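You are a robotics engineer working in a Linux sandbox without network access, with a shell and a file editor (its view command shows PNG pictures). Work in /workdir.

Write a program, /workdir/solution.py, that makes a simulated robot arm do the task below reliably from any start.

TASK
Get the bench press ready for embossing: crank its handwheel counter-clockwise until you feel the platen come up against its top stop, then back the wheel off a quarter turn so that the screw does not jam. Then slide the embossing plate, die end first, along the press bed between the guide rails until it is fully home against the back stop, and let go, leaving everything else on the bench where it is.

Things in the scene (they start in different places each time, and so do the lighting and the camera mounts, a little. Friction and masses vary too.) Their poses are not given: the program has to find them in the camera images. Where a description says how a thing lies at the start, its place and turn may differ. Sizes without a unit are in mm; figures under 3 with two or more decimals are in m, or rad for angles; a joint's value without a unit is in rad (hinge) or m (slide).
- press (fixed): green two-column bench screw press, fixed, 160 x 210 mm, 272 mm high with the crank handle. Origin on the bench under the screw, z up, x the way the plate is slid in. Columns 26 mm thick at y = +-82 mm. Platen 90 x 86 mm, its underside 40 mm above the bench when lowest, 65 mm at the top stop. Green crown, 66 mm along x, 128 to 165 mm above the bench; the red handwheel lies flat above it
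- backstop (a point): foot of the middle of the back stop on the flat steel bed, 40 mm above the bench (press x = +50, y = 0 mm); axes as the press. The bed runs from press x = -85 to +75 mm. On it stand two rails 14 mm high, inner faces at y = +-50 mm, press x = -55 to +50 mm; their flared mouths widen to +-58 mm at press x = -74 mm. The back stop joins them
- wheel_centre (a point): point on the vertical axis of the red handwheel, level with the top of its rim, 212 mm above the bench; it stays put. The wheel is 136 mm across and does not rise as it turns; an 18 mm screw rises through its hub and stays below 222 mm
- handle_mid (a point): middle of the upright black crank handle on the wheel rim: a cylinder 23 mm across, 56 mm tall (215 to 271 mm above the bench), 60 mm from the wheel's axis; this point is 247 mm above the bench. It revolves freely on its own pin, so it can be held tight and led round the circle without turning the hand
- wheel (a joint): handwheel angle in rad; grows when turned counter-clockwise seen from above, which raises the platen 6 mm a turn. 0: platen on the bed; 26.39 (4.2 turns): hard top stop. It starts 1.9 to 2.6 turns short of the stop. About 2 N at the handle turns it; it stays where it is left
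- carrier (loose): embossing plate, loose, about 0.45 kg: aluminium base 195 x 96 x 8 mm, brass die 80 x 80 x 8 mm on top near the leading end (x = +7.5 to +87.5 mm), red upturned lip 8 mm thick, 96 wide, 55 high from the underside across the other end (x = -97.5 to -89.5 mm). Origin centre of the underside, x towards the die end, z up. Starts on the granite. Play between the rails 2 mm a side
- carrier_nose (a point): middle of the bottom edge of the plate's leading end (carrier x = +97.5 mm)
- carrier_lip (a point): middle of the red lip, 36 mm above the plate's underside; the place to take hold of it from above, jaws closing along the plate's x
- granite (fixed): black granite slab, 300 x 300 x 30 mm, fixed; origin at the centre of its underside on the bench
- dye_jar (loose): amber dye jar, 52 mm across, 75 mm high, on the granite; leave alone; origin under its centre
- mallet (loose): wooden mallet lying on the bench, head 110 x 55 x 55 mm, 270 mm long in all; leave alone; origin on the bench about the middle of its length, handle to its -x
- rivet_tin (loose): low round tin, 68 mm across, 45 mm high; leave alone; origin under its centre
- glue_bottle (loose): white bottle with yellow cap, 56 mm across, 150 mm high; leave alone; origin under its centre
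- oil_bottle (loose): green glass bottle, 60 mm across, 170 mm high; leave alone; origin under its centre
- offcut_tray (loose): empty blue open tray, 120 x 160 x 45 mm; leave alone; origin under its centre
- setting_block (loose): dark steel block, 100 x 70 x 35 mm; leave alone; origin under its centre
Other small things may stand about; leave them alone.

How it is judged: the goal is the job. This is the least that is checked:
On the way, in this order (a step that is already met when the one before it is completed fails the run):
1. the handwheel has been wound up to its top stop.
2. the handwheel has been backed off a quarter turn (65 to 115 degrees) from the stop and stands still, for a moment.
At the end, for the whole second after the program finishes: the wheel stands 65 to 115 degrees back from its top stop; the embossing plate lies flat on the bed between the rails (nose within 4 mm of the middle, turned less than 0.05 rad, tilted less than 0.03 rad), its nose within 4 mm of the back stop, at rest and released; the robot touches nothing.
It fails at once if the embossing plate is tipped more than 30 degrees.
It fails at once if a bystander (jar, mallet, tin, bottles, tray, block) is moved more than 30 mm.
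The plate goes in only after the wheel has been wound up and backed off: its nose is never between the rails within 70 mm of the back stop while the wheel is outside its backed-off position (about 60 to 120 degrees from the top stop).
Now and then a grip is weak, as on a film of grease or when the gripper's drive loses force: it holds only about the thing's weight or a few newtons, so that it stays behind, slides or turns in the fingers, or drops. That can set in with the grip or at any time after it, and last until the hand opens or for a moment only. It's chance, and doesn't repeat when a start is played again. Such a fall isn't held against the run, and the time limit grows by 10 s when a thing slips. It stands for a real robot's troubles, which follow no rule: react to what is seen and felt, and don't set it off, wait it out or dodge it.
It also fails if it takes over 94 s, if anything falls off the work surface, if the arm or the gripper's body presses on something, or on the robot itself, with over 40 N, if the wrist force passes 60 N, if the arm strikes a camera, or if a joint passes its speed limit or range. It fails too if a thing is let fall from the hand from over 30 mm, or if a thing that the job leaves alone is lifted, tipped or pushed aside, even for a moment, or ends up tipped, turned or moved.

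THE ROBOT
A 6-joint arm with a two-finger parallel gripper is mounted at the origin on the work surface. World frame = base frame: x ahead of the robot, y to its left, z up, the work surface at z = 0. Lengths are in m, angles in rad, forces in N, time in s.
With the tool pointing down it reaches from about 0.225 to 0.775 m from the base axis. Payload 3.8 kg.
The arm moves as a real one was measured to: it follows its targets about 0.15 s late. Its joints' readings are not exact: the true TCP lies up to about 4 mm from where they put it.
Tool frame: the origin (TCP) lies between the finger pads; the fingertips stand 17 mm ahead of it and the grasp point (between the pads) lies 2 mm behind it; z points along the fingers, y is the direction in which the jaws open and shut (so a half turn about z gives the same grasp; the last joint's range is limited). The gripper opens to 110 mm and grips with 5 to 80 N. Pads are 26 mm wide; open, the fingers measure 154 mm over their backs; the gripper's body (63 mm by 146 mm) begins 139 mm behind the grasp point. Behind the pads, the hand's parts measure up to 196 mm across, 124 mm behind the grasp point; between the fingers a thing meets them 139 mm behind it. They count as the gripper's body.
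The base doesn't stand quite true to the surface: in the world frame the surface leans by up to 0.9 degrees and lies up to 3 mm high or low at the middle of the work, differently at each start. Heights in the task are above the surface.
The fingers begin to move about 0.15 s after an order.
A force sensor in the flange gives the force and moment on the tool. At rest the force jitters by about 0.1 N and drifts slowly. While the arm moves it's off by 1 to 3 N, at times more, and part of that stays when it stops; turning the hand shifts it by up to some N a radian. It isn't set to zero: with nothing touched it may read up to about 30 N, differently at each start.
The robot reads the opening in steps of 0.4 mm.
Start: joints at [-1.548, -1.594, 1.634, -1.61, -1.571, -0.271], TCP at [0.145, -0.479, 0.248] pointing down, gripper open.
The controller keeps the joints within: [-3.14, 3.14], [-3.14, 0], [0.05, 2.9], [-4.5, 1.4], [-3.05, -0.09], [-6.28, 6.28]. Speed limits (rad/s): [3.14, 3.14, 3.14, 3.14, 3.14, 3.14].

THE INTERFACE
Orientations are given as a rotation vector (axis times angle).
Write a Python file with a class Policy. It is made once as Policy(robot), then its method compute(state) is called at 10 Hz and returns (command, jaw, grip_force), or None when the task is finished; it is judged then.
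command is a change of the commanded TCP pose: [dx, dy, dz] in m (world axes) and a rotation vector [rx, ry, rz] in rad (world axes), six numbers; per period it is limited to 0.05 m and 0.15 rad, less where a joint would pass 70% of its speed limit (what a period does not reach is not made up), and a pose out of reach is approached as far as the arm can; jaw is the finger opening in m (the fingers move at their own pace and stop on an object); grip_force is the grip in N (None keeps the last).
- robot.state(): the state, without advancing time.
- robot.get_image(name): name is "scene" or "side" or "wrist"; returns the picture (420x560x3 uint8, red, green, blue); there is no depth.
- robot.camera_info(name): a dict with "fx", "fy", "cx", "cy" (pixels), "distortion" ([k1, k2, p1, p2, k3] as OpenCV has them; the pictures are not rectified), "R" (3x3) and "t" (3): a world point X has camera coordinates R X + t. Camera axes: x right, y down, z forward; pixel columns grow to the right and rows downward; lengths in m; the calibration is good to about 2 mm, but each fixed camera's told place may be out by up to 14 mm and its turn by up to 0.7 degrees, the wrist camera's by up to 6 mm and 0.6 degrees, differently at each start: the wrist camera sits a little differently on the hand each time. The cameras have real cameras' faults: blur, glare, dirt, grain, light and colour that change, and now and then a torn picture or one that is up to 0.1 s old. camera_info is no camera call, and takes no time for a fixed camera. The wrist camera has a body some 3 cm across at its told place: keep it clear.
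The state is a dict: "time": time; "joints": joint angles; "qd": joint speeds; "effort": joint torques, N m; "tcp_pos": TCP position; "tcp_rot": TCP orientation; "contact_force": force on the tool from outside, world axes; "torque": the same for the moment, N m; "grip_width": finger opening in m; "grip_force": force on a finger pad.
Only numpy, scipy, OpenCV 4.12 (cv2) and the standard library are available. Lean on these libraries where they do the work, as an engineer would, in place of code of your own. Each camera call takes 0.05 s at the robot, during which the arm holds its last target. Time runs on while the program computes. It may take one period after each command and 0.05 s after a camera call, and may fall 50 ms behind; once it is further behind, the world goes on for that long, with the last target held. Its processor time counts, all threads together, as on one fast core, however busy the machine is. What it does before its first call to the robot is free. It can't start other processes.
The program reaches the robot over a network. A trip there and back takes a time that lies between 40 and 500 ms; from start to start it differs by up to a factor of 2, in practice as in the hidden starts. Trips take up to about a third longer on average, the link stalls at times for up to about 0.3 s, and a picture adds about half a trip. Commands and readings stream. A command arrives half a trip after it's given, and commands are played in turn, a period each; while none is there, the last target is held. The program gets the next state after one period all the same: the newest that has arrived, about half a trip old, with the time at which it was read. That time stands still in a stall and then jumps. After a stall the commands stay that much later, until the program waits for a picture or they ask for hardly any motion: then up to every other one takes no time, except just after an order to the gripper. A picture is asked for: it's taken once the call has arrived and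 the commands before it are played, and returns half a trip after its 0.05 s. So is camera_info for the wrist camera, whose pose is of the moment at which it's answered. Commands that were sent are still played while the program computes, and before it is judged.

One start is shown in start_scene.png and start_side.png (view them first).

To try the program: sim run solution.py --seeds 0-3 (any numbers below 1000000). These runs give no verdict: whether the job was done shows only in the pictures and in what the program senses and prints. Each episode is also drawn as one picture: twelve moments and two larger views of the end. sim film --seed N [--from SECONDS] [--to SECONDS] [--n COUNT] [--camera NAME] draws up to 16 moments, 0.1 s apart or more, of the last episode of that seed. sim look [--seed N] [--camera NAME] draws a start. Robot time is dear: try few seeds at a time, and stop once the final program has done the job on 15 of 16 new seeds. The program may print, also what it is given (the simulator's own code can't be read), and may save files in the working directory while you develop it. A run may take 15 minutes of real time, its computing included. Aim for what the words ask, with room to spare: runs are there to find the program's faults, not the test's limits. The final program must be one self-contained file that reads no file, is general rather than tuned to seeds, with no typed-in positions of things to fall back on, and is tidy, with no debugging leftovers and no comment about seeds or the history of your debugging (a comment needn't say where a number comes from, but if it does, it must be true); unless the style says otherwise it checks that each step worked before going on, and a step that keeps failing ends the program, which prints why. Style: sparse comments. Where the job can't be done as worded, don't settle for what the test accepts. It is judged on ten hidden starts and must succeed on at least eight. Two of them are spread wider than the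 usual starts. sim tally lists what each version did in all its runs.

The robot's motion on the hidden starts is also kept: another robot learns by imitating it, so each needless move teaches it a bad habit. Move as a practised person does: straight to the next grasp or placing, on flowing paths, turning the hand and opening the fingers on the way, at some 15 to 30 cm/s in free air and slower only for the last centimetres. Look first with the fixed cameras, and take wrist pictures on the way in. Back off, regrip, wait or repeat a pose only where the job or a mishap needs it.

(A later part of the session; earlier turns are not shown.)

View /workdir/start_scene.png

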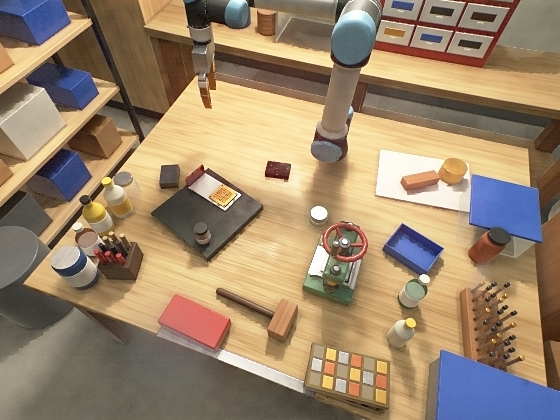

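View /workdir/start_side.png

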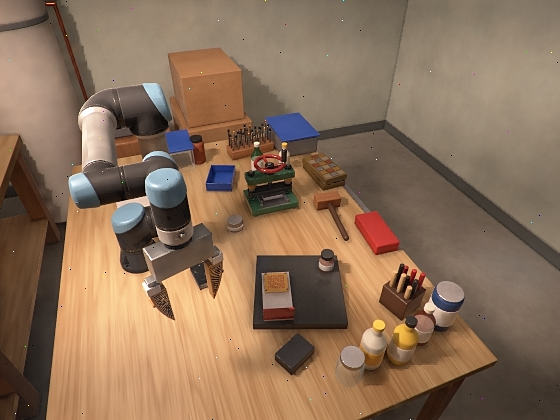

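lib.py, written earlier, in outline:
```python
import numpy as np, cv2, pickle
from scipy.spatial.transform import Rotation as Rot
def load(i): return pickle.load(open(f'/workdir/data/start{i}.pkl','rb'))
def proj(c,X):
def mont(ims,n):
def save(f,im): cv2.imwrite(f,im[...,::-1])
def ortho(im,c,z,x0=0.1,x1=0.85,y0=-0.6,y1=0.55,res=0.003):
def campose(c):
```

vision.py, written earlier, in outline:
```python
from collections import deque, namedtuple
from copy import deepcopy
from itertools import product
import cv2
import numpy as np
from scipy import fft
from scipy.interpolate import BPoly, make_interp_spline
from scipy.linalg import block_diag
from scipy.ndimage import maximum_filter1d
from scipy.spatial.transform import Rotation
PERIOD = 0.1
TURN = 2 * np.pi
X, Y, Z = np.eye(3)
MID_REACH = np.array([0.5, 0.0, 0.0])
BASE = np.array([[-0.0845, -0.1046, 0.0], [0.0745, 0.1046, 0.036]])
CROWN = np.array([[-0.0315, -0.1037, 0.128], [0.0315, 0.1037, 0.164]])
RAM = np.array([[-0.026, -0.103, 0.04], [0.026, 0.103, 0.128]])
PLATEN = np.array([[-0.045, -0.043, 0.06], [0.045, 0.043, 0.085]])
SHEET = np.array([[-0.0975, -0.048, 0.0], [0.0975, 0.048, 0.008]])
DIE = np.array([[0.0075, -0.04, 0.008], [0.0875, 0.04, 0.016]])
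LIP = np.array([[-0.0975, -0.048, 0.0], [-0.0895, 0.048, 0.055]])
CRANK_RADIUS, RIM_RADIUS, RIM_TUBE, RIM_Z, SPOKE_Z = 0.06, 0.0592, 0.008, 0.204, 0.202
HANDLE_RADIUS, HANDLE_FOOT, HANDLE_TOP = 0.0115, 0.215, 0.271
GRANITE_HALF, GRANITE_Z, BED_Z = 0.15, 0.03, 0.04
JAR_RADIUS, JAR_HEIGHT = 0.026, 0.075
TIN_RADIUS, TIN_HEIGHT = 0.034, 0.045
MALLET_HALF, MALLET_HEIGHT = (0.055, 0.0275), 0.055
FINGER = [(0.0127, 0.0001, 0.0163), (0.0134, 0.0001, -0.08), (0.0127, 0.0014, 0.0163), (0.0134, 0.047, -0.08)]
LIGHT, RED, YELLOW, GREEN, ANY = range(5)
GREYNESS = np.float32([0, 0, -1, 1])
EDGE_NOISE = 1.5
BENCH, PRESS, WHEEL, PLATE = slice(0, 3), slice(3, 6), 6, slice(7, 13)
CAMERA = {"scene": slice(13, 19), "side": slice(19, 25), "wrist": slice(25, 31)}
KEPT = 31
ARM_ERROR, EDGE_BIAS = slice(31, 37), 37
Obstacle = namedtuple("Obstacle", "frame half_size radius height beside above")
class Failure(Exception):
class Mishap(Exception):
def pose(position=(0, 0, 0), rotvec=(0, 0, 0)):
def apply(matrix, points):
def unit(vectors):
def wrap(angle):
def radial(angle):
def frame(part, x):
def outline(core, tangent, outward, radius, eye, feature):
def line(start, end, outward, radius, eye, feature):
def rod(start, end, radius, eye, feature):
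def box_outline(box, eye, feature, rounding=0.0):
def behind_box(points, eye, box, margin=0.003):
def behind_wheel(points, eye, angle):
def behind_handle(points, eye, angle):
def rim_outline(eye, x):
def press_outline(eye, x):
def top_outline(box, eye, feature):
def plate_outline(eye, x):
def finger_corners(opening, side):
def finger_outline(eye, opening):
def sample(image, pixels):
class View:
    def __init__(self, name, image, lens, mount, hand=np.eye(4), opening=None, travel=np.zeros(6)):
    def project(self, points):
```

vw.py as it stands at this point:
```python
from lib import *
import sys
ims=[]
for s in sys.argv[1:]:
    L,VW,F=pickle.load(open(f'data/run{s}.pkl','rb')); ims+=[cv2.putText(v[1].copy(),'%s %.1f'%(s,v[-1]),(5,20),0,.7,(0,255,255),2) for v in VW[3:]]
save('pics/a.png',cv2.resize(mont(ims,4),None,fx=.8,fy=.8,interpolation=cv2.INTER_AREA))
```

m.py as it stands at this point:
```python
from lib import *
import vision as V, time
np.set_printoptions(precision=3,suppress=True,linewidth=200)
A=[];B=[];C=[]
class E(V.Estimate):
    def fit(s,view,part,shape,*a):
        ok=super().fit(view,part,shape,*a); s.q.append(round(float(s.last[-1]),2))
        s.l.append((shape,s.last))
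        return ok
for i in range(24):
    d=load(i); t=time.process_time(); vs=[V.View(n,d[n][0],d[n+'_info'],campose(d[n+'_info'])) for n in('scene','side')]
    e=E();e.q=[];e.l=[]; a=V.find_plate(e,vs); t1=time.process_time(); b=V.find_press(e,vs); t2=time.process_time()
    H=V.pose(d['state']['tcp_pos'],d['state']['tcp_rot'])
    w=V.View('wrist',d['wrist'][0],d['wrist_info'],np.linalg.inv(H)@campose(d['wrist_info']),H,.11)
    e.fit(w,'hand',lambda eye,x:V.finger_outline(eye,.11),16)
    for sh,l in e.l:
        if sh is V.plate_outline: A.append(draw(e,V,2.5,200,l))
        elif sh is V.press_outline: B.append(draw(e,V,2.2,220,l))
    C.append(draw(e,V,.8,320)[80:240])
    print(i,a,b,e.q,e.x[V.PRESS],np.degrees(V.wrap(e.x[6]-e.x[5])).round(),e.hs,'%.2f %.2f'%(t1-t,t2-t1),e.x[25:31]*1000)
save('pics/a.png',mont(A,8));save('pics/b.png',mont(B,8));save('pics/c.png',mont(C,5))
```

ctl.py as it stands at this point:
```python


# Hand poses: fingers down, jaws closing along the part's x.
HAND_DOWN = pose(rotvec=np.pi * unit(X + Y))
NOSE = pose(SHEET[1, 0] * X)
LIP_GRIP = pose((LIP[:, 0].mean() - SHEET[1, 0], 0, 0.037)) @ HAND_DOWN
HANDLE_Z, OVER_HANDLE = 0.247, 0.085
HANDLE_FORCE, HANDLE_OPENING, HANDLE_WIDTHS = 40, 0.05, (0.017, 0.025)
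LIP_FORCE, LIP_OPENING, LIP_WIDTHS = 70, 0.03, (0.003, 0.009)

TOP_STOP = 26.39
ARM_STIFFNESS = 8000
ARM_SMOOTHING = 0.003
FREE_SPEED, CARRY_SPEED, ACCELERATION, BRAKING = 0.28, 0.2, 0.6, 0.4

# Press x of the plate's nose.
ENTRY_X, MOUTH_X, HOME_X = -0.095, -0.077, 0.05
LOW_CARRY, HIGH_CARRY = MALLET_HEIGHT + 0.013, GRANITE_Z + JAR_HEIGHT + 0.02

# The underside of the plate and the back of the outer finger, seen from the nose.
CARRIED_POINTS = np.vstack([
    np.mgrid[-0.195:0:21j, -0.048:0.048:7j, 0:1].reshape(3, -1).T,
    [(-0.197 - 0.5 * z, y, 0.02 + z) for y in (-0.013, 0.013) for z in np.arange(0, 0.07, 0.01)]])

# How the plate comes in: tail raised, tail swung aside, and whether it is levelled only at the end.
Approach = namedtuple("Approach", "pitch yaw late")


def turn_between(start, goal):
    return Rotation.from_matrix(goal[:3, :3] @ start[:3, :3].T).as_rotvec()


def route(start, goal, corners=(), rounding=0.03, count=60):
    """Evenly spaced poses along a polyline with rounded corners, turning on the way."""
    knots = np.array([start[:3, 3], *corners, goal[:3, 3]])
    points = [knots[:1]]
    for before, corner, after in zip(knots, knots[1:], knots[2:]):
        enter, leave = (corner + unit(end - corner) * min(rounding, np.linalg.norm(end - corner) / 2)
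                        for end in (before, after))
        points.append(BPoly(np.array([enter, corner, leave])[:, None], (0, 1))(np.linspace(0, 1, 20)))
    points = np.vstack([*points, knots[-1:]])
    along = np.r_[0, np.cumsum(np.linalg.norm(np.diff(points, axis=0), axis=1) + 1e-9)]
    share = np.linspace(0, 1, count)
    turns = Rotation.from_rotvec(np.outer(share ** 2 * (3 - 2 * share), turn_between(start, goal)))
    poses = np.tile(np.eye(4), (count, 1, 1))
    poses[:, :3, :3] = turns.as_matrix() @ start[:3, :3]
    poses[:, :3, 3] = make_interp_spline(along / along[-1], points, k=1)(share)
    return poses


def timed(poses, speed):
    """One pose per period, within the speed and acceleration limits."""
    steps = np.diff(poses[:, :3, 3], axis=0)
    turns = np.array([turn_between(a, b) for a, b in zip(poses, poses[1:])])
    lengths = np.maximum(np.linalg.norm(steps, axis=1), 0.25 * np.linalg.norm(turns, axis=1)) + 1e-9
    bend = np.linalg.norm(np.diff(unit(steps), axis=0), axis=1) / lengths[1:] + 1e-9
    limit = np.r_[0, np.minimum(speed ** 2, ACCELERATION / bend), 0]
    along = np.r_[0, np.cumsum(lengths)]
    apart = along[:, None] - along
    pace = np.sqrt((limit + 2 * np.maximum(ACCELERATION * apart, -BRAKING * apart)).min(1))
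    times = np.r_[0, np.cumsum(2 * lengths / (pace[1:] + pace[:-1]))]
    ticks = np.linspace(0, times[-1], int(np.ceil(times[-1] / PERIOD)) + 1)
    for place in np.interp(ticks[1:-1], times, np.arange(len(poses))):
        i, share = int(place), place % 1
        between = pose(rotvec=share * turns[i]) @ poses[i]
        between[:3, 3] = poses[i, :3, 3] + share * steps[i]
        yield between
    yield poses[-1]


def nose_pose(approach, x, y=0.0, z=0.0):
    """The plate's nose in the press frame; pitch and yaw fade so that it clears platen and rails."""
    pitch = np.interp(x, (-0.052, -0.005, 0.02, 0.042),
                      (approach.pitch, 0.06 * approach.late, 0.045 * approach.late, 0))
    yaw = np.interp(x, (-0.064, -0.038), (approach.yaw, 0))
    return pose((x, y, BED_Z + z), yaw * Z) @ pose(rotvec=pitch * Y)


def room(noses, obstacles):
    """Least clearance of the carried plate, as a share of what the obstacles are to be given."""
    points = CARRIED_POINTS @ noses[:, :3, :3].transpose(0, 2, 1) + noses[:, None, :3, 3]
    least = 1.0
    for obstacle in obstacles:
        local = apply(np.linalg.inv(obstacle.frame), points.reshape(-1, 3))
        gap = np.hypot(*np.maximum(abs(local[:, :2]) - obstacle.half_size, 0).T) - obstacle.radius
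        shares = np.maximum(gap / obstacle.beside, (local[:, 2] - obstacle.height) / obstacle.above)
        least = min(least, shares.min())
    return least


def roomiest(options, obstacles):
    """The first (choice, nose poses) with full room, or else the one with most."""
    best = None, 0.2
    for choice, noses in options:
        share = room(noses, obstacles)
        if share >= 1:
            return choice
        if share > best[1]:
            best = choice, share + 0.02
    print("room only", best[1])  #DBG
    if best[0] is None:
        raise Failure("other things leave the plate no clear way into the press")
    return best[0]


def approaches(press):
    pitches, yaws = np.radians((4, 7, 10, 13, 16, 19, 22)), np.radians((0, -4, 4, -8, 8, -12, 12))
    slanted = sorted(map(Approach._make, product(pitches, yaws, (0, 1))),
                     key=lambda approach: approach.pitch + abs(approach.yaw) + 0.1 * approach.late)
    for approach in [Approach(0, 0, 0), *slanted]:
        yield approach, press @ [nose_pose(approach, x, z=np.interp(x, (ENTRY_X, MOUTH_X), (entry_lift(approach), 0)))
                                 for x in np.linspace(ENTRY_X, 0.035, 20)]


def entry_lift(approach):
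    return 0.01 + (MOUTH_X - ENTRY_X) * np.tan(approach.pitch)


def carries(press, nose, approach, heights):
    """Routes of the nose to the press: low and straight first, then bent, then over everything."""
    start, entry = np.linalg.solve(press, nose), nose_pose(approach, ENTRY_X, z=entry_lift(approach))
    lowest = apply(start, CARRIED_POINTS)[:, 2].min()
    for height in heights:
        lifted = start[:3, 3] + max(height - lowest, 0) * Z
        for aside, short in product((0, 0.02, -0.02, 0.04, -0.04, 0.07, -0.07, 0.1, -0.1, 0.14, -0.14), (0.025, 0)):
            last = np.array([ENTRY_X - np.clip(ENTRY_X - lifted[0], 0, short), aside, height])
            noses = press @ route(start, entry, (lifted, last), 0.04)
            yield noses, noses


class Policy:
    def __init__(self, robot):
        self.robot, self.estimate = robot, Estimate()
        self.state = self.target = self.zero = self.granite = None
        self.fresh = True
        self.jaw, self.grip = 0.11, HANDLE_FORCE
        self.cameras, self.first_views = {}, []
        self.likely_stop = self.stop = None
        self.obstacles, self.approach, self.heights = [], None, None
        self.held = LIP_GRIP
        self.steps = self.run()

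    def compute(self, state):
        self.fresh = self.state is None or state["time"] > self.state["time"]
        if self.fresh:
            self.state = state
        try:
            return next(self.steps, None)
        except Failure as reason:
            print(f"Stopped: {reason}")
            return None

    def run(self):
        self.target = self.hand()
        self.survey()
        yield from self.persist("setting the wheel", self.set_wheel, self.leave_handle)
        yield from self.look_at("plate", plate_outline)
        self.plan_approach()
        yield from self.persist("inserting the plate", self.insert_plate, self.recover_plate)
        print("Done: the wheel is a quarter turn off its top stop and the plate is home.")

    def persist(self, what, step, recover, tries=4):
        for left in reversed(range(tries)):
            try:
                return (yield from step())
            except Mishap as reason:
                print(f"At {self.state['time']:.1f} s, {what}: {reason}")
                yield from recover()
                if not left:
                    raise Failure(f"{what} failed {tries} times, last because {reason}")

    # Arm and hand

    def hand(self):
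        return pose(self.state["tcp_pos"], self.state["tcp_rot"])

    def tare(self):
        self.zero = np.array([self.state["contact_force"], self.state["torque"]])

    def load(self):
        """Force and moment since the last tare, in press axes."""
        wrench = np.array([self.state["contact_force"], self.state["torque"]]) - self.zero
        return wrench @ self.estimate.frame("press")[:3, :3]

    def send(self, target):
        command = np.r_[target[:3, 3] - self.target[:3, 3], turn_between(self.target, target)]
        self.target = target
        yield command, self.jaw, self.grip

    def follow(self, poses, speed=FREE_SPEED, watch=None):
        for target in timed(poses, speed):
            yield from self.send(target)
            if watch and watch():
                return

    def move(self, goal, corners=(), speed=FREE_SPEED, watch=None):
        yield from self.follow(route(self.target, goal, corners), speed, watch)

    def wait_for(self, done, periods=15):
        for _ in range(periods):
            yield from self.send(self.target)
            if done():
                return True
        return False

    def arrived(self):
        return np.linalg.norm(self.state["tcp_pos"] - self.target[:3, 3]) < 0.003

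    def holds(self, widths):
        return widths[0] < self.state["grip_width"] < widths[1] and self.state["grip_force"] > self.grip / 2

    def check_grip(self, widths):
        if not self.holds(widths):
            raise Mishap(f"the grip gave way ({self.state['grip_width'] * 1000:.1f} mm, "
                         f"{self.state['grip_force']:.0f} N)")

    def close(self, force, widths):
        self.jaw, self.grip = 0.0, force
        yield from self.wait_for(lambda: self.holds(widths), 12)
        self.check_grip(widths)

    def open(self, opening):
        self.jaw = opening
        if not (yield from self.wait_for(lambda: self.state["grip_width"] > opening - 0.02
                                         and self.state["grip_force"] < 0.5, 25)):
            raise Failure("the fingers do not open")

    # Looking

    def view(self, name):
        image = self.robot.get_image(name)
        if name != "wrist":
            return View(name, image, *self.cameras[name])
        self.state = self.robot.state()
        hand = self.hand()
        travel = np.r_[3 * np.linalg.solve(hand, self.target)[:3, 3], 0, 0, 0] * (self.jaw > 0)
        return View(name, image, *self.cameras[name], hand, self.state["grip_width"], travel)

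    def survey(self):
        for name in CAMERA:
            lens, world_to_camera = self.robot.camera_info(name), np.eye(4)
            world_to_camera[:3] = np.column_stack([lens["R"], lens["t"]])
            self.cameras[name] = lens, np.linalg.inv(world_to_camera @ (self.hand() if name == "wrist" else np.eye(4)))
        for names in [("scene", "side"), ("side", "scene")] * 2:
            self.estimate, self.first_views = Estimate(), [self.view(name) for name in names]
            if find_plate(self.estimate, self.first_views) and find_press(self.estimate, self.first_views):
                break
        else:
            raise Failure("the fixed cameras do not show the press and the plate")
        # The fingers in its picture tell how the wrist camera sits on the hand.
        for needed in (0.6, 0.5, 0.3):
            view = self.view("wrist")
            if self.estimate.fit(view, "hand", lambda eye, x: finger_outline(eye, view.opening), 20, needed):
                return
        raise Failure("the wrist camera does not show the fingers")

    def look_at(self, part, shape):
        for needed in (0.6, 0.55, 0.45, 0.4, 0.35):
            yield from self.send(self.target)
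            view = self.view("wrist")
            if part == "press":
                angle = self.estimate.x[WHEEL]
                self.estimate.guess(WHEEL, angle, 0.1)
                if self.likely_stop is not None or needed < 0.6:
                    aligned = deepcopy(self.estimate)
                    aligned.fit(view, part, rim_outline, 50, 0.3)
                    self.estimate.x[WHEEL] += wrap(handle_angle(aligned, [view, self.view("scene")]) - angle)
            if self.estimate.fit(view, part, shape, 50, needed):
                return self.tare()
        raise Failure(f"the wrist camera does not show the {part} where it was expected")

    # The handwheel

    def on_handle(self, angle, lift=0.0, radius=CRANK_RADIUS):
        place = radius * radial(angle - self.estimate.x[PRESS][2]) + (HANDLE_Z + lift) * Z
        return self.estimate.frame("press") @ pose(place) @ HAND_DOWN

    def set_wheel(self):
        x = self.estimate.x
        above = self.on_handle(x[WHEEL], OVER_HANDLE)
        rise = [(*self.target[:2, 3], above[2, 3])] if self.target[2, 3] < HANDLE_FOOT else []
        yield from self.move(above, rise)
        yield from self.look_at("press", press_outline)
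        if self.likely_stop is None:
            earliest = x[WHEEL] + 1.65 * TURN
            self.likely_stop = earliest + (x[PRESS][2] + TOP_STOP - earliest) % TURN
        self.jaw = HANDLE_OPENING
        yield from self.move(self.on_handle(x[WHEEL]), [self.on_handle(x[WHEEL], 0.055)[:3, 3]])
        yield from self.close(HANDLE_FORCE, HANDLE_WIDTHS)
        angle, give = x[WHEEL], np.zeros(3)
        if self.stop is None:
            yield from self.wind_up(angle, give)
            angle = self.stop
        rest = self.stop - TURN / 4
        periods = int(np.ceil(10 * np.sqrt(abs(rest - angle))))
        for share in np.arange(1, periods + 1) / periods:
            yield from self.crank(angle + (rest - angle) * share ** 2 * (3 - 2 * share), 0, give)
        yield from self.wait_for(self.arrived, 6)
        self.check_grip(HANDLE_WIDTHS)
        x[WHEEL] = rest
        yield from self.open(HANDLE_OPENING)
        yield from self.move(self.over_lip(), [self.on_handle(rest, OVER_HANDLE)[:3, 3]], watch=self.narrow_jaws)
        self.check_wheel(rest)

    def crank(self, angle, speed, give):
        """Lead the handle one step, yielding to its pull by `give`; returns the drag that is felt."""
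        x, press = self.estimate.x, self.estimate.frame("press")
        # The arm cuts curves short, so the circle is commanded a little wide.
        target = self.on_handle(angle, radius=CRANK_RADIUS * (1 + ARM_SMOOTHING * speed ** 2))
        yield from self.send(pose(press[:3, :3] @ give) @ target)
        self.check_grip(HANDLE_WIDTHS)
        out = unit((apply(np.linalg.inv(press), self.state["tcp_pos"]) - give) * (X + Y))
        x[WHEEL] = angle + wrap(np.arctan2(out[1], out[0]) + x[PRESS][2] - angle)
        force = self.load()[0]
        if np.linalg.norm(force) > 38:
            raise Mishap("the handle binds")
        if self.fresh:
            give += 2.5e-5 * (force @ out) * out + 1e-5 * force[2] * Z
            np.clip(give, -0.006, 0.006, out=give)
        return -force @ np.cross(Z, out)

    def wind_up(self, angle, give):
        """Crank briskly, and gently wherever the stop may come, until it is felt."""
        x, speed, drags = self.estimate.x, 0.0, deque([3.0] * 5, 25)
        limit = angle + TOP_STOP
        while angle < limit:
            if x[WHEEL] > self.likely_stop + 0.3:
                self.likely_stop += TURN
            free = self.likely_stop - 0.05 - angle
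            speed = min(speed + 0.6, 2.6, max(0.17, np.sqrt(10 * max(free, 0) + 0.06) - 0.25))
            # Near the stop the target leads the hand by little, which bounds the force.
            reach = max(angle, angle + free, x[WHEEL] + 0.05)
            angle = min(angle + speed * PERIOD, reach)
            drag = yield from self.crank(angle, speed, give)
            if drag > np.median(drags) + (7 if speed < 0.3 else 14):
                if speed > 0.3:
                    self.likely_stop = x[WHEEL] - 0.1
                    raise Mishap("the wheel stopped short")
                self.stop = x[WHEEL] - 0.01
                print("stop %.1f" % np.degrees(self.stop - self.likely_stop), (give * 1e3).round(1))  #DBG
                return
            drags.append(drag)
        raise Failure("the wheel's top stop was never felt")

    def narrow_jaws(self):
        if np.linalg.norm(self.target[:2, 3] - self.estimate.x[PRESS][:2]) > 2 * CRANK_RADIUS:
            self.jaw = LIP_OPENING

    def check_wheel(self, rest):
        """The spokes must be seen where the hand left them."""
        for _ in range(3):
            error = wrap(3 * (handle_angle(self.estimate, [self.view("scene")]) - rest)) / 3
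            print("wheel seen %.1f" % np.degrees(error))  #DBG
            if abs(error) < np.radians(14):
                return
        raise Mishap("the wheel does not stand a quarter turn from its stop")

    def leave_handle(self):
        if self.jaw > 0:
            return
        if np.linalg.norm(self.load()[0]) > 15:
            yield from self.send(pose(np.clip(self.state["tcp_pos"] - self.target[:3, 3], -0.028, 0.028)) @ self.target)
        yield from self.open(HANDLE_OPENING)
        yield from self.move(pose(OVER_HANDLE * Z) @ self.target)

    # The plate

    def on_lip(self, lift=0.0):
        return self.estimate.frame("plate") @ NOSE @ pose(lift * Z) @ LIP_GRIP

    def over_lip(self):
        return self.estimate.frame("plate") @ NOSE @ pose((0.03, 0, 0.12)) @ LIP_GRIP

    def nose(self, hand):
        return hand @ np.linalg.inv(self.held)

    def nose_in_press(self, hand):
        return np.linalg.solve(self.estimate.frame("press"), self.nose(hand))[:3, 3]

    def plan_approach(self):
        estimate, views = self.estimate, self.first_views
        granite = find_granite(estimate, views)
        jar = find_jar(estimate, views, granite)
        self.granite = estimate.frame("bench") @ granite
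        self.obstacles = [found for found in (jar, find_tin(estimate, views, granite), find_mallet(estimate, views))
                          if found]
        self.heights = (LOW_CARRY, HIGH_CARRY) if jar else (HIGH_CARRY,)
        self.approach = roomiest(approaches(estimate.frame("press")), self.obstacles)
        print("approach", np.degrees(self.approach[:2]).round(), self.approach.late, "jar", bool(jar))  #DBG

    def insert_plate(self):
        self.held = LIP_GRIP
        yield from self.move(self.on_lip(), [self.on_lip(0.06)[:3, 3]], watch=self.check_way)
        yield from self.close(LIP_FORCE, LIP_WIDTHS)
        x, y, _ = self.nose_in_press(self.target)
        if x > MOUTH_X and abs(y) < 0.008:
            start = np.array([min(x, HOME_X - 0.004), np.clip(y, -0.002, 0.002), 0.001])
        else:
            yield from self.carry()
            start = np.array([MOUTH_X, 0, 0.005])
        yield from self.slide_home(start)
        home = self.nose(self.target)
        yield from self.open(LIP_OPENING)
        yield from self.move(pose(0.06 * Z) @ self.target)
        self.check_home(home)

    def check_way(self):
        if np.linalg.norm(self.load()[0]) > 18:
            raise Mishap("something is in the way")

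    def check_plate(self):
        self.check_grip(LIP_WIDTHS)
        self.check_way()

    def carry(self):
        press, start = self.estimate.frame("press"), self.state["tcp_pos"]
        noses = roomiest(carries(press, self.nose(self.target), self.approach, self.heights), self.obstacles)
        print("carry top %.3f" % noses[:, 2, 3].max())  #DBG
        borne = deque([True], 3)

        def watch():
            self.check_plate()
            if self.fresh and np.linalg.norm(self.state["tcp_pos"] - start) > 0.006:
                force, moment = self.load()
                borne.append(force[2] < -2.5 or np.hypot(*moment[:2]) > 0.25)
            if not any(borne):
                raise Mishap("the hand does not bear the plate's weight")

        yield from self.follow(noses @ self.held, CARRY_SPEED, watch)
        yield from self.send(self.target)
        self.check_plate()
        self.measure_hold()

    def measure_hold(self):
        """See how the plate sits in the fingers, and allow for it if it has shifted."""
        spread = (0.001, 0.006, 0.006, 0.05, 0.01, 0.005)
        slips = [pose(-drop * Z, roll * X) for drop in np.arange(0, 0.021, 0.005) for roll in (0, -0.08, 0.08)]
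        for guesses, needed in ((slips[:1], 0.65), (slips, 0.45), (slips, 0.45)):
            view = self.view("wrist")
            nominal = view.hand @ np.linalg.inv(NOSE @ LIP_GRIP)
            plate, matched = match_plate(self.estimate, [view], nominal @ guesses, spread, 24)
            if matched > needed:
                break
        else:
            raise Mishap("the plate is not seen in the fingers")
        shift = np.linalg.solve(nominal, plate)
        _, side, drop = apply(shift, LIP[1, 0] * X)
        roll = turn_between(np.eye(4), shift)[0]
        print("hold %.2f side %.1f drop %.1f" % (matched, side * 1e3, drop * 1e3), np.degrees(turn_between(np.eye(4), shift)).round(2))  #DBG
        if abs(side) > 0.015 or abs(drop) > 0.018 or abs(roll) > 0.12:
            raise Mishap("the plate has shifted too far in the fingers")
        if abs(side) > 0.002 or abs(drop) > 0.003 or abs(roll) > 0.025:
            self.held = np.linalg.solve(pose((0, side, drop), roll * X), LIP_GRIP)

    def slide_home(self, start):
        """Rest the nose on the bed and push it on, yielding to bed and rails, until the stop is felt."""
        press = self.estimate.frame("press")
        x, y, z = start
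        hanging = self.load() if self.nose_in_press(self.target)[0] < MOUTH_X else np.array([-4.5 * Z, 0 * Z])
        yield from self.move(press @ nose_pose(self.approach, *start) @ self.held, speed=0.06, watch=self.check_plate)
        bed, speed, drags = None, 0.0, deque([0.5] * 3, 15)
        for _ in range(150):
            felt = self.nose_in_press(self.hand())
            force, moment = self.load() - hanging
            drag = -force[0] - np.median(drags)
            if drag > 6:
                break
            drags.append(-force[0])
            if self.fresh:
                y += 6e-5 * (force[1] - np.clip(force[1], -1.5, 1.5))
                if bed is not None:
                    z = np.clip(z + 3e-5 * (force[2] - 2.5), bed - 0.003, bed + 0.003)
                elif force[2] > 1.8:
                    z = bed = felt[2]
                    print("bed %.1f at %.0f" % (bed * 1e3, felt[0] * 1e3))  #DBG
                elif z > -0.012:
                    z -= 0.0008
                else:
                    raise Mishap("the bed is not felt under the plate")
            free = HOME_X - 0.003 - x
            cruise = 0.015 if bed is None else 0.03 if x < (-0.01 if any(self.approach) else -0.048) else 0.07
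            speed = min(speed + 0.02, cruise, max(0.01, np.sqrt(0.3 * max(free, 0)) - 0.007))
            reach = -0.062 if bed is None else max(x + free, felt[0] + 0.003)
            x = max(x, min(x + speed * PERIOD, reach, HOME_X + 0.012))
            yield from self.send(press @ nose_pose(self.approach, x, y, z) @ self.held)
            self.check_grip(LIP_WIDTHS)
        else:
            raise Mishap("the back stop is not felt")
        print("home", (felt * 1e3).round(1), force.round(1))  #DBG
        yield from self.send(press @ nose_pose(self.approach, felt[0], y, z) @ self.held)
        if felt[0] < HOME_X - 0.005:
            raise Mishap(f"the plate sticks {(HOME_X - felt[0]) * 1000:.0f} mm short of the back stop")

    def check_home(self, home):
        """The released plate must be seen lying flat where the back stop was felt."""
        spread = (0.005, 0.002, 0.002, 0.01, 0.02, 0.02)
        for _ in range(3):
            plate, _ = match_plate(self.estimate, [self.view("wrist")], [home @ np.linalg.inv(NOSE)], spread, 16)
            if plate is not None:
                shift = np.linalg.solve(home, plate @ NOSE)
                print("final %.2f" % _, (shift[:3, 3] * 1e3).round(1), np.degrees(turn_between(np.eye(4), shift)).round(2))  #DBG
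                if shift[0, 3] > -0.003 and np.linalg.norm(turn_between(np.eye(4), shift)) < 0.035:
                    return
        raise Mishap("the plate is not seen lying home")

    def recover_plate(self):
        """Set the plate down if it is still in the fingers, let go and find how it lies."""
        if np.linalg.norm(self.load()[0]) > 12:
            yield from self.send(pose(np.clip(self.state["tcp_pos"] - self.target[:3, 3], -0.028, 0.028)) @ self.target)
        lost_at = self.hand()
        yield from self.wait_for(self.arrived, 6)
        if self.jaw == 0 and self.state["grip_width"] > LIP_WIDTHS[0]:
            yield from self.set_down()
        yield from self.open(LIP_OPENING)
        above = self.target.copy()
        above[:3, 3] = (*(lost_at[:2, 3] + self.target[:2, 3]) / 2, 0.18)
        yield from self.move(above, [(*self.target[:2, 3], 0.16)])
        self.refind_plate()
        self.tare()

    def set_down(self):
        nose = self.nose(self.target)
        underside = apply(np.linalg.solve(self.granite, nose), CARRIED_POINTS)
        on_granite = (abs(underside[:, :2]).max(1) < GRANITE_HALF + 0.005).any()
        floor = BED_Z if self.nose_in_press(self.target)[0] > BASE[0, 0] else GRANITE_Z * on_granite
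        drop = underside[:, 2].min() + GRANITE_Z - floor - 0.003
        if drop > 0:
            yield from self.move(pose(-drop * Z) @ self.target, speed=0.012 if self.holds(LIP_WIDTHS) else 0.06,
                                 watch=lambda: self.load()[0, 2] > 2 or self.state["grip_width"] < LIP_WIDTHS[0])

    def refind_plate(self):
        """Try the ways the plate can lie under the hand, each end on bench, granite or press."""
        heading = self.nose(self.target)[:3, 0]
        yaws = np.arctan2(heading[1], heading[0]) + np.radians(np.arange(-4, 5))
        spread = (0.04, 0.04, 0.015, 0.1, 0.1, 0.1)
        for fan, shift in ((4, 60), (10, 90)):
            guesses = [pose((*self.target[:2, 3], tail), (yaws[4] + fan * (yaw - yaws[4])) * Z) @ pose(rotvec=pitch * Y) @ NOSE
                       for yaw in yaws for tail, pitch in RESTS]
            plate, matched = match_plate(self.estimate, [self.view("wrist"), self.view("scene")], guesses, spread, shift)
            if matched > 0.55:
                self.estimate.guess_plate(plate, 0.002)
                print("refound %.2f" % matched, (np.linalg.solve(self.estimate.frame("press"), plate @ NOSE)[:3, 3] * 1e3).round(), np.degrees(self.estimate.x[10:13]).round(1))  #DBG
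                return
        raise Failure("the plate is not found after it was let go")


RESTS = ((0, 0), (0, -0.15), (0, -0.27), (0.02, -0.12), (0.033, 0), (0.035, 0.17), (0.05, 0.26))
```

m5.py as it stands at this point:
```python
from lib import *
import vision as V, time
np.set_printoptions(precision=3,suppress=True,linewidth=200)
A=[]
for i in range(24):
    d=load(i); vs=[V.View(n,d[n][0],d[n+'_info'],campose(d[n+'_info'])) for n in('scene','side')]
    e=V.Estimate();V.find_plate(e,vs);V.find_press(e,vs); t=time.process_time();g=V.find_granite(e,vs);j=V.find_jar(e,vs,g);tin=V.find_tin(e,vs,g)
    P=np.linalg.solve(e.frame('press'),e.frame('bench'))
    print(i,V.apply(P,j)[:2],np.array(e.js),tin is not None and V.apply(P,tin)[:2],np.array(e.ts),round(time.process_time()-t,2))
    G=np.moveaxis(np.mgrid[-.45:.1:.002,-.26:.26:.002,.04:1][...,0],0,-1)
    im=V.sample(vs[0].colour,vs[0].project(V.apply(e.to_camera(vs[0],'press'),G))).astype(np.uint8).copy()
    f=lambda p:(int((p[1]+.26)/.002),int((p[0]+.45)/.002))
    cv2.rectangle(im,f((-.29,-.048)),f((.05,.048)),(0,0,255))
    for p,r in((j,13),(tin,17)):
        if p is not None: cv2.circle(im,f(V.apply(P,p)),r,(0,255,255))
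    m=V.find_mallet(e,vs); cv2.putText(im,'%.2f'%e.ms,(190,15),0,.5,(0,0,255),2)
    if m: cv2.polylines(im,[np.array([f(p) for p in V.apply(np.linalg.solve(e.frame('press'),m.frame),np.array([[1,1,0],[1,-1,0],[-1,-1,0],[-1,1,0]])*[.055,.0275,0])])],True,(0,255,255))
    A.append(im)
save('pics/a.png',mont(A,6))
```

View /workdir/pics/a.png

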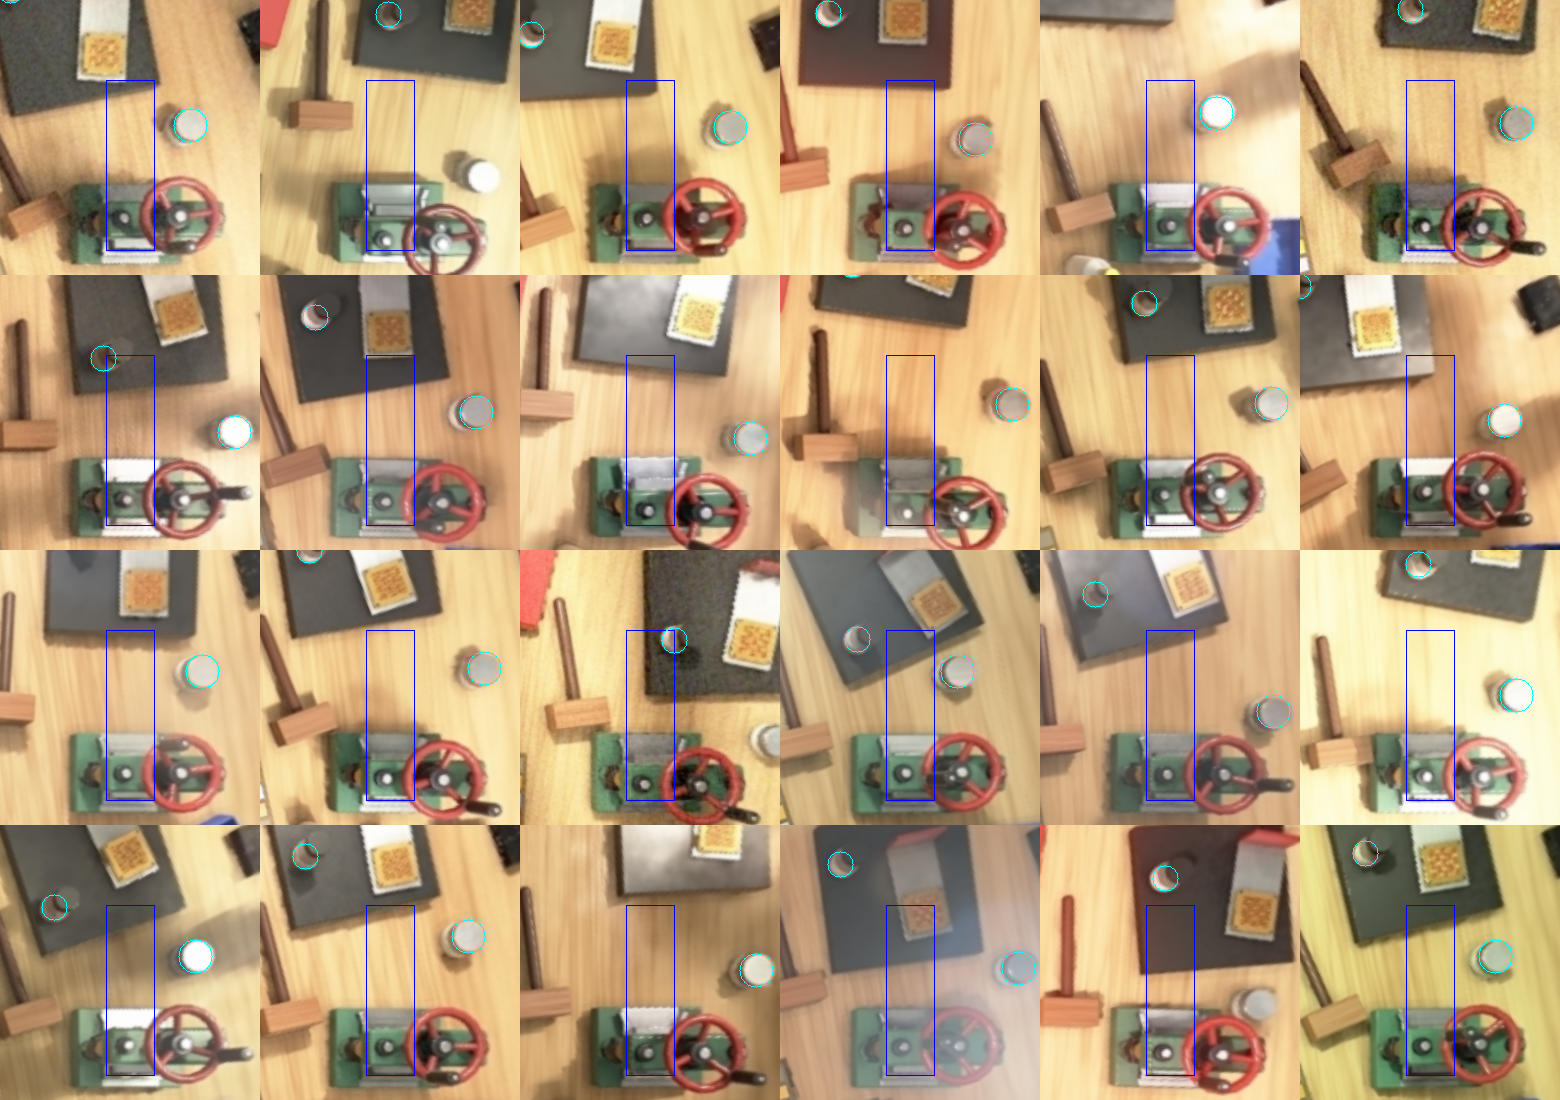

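```bash
cd /workdir; sed -i 's/z = bed = felt\[2\]$/z = bed = felt[2] - BED_Z/' ctl.py
sed -i 's/tin=V.find_tin(e,vs,g)/tin=V.find_tin(e,vs,g);j=j.frame[:3,3];tin=tin and tin.frame[:3,3]/' m5.py; OPENBLAS_NUM_THREADS=1 python3 m5.py >/dev/null
cat > fits.py <<'E'
from lib import *
import vision as V, sys
np.set_printoptions(precision=1,suppress=True,linewidth=200)
A=[]
for s in sys.argv[1:]:
    L,VW,F=pickle.load(open(f'data/run{s}.pkl','rb')); last={}
    for f in F:
        if VW[f[0]][0]=='wrist' and f[3]: last[f[0]]=f
    for i,f in last.items():
        v=V.View(*VW[i][:-1]); x=f[3][1]; A.append(draw(V.Estimate(),V,1.0 if f[1]=='hand' else 1.25,380,(v,*f[3])))
        print(s,f[1],'%.1f %.2f'%(VW[i][-1],f[3][-1]),'bench',x[:3]*1e3,'mount',x[25:31]*1e3,'arm',x[31:34]*1e3,'bias %.2f'%x[-1],'travel',v.travel[:3]*1e3)
save('pics/b.png',mont(A,5))
E
python3 fits.py 5 4 6 7
```

View /workdir/pics/a.png

View /workdir/pics/b.png

```text
5 hand 0.7 0.93 bench [ 0.5  5.5 -0.5] mount [-1.1  4.9 -1.9 -2.4  0.3 -3. ] arm [0. 0. 0.] bias -0.22 travel [-0.  0. -0.]
5 press 4.4 0.80 bench [ 0.  10.9  3.9] mount [-1.8  5.6 -2.1  1.1  3.3 -3.9] arm [ 0.6 -1.3  0.2] bias -0.01 travel [-1.3  2.8 -0.5]
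5 plate 17.4 0.95 bench [-0.3 12.2  3.4] mount [-1.6  5.6 -2.1  1.2  2.5 -3.6] arm [-0.1 -0.1 -0.1] bias -0.50 travel [-0.  -0.4  0. ]
4 hand 0.7 0.99 bench [-0.   0.5  7.3] mount [ 0.9  2.2 -4.3 -1.  -0.   6.3] arm [0. 0. 0.] bias 0.16 travel [ 0.  -0.   0.1]
4 press 4.8 0.72 bench [-0.4  1.7 11.9] mount [ 0.8  2.9 -4.4  2.  -0.   6.2] arm [ 0.3 -0.7  0.1] bias -0.02 travel [-0.8  3.  -0.5]
4 plate 18.7 0.93 bench [ 1.1 -0.7 12.1] mount [ 0.3  2.9 -4.3  2.2  2.3  6.2] arm [-0.1 -0.2  0.2] bias -0.08 travel [-0.1 -0.4  0. ]
4 plate 23.2 0.79 bench [ 1.1 -0.8 12.2] mount [ 0.2  2.9 -4.3  2.1  2.5  5.7] arm [ 0. -0.  0.] bias -0.11 travel [-0.  0. -0.]
4 plate 27.9 0.97 bench [ 1.1 -0.7 12.1] mount [ 0.3  2.9 -4.3  2.2  2.3  6.2] arm [-0.  0.  0.] bias -0.18 travel [ 0.5 -0.6 -6.7]
4 plate 38.1 0.67 bench [ 1.1 -0.7 12.1] mount [ 0.3  2.9 -4.3  2.2  2.3  6.2] arm [-0.1  0.1  1.5] bias -0.74 travel [ 0.5 -0.5 -7.2]
4 plate 46.3 0.54 bench [ 1.1 -0.7 12.1] mount [ 0.3  2.9 -4.3  2.2  2.2  6.2] arm [-0.1  0.1  0.8] bias 0.20 travel [ 0.4 -0.5 -5.7]
4 plate 54.9 0.95 bench [ 1.1 -0.7 12.1] mount [ 0.3  2.9 -4.3  2.2  2.3  6.2] arm [-0.   0.   0.1] bias -0.17 travel [ 0.5 -0.6 -6.3]
6 hand 0.7 1.00 bench [0.5 5.2 2.2] mount [-0.5 -0.6  2.5  1.  -0.7  4.5] arm [0. 0. 0.] bias -0.17 travel [ 0. -0. -0.]
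6 press 4.3 0.79 bench [ 2.   7.9 10.9] mount [-1.   0.2  2.5  5.4  1.5  3.8] arm [-0.5  1.  -0.1] bias 0.16 travel [-1.3  2.6 -0.5]
6 plate 16.9 0.94 bench [ 2.5  6.7 11.1] mount [-1.2  0.2  2.5  5.3  2.4  3.9] arm [-0.1 -0.1  0.1] bias -0.11 travel [ 0.1 -0.3  0.1]
7 hand 0.6 0.85 bench [0.  6.4 1.9] mount [ 1.1 -0.2  0.6  1.5  3.   3.9] arm [0. 0. 0.] bias -0.05 travel [-0. -0.  0.]
7 press 4.6 0.79 bench [2.6 9.  2.1] mount [0.9 0.  1.1 2.9 3.4 3.3] arm [ 0.6 -0.9  0.3] bias 0.05 travel [-1.5  2.9 -0.6]
7 plate 18.1 0.96 bench [ 1.3 11.5  1.6] mount [ 1.8  0.1  1.   3.2 -0.   4.3] arm [-0.1  0.  -0.3] bias -0.28 travel [ 0.  -0.5  0.1]
```

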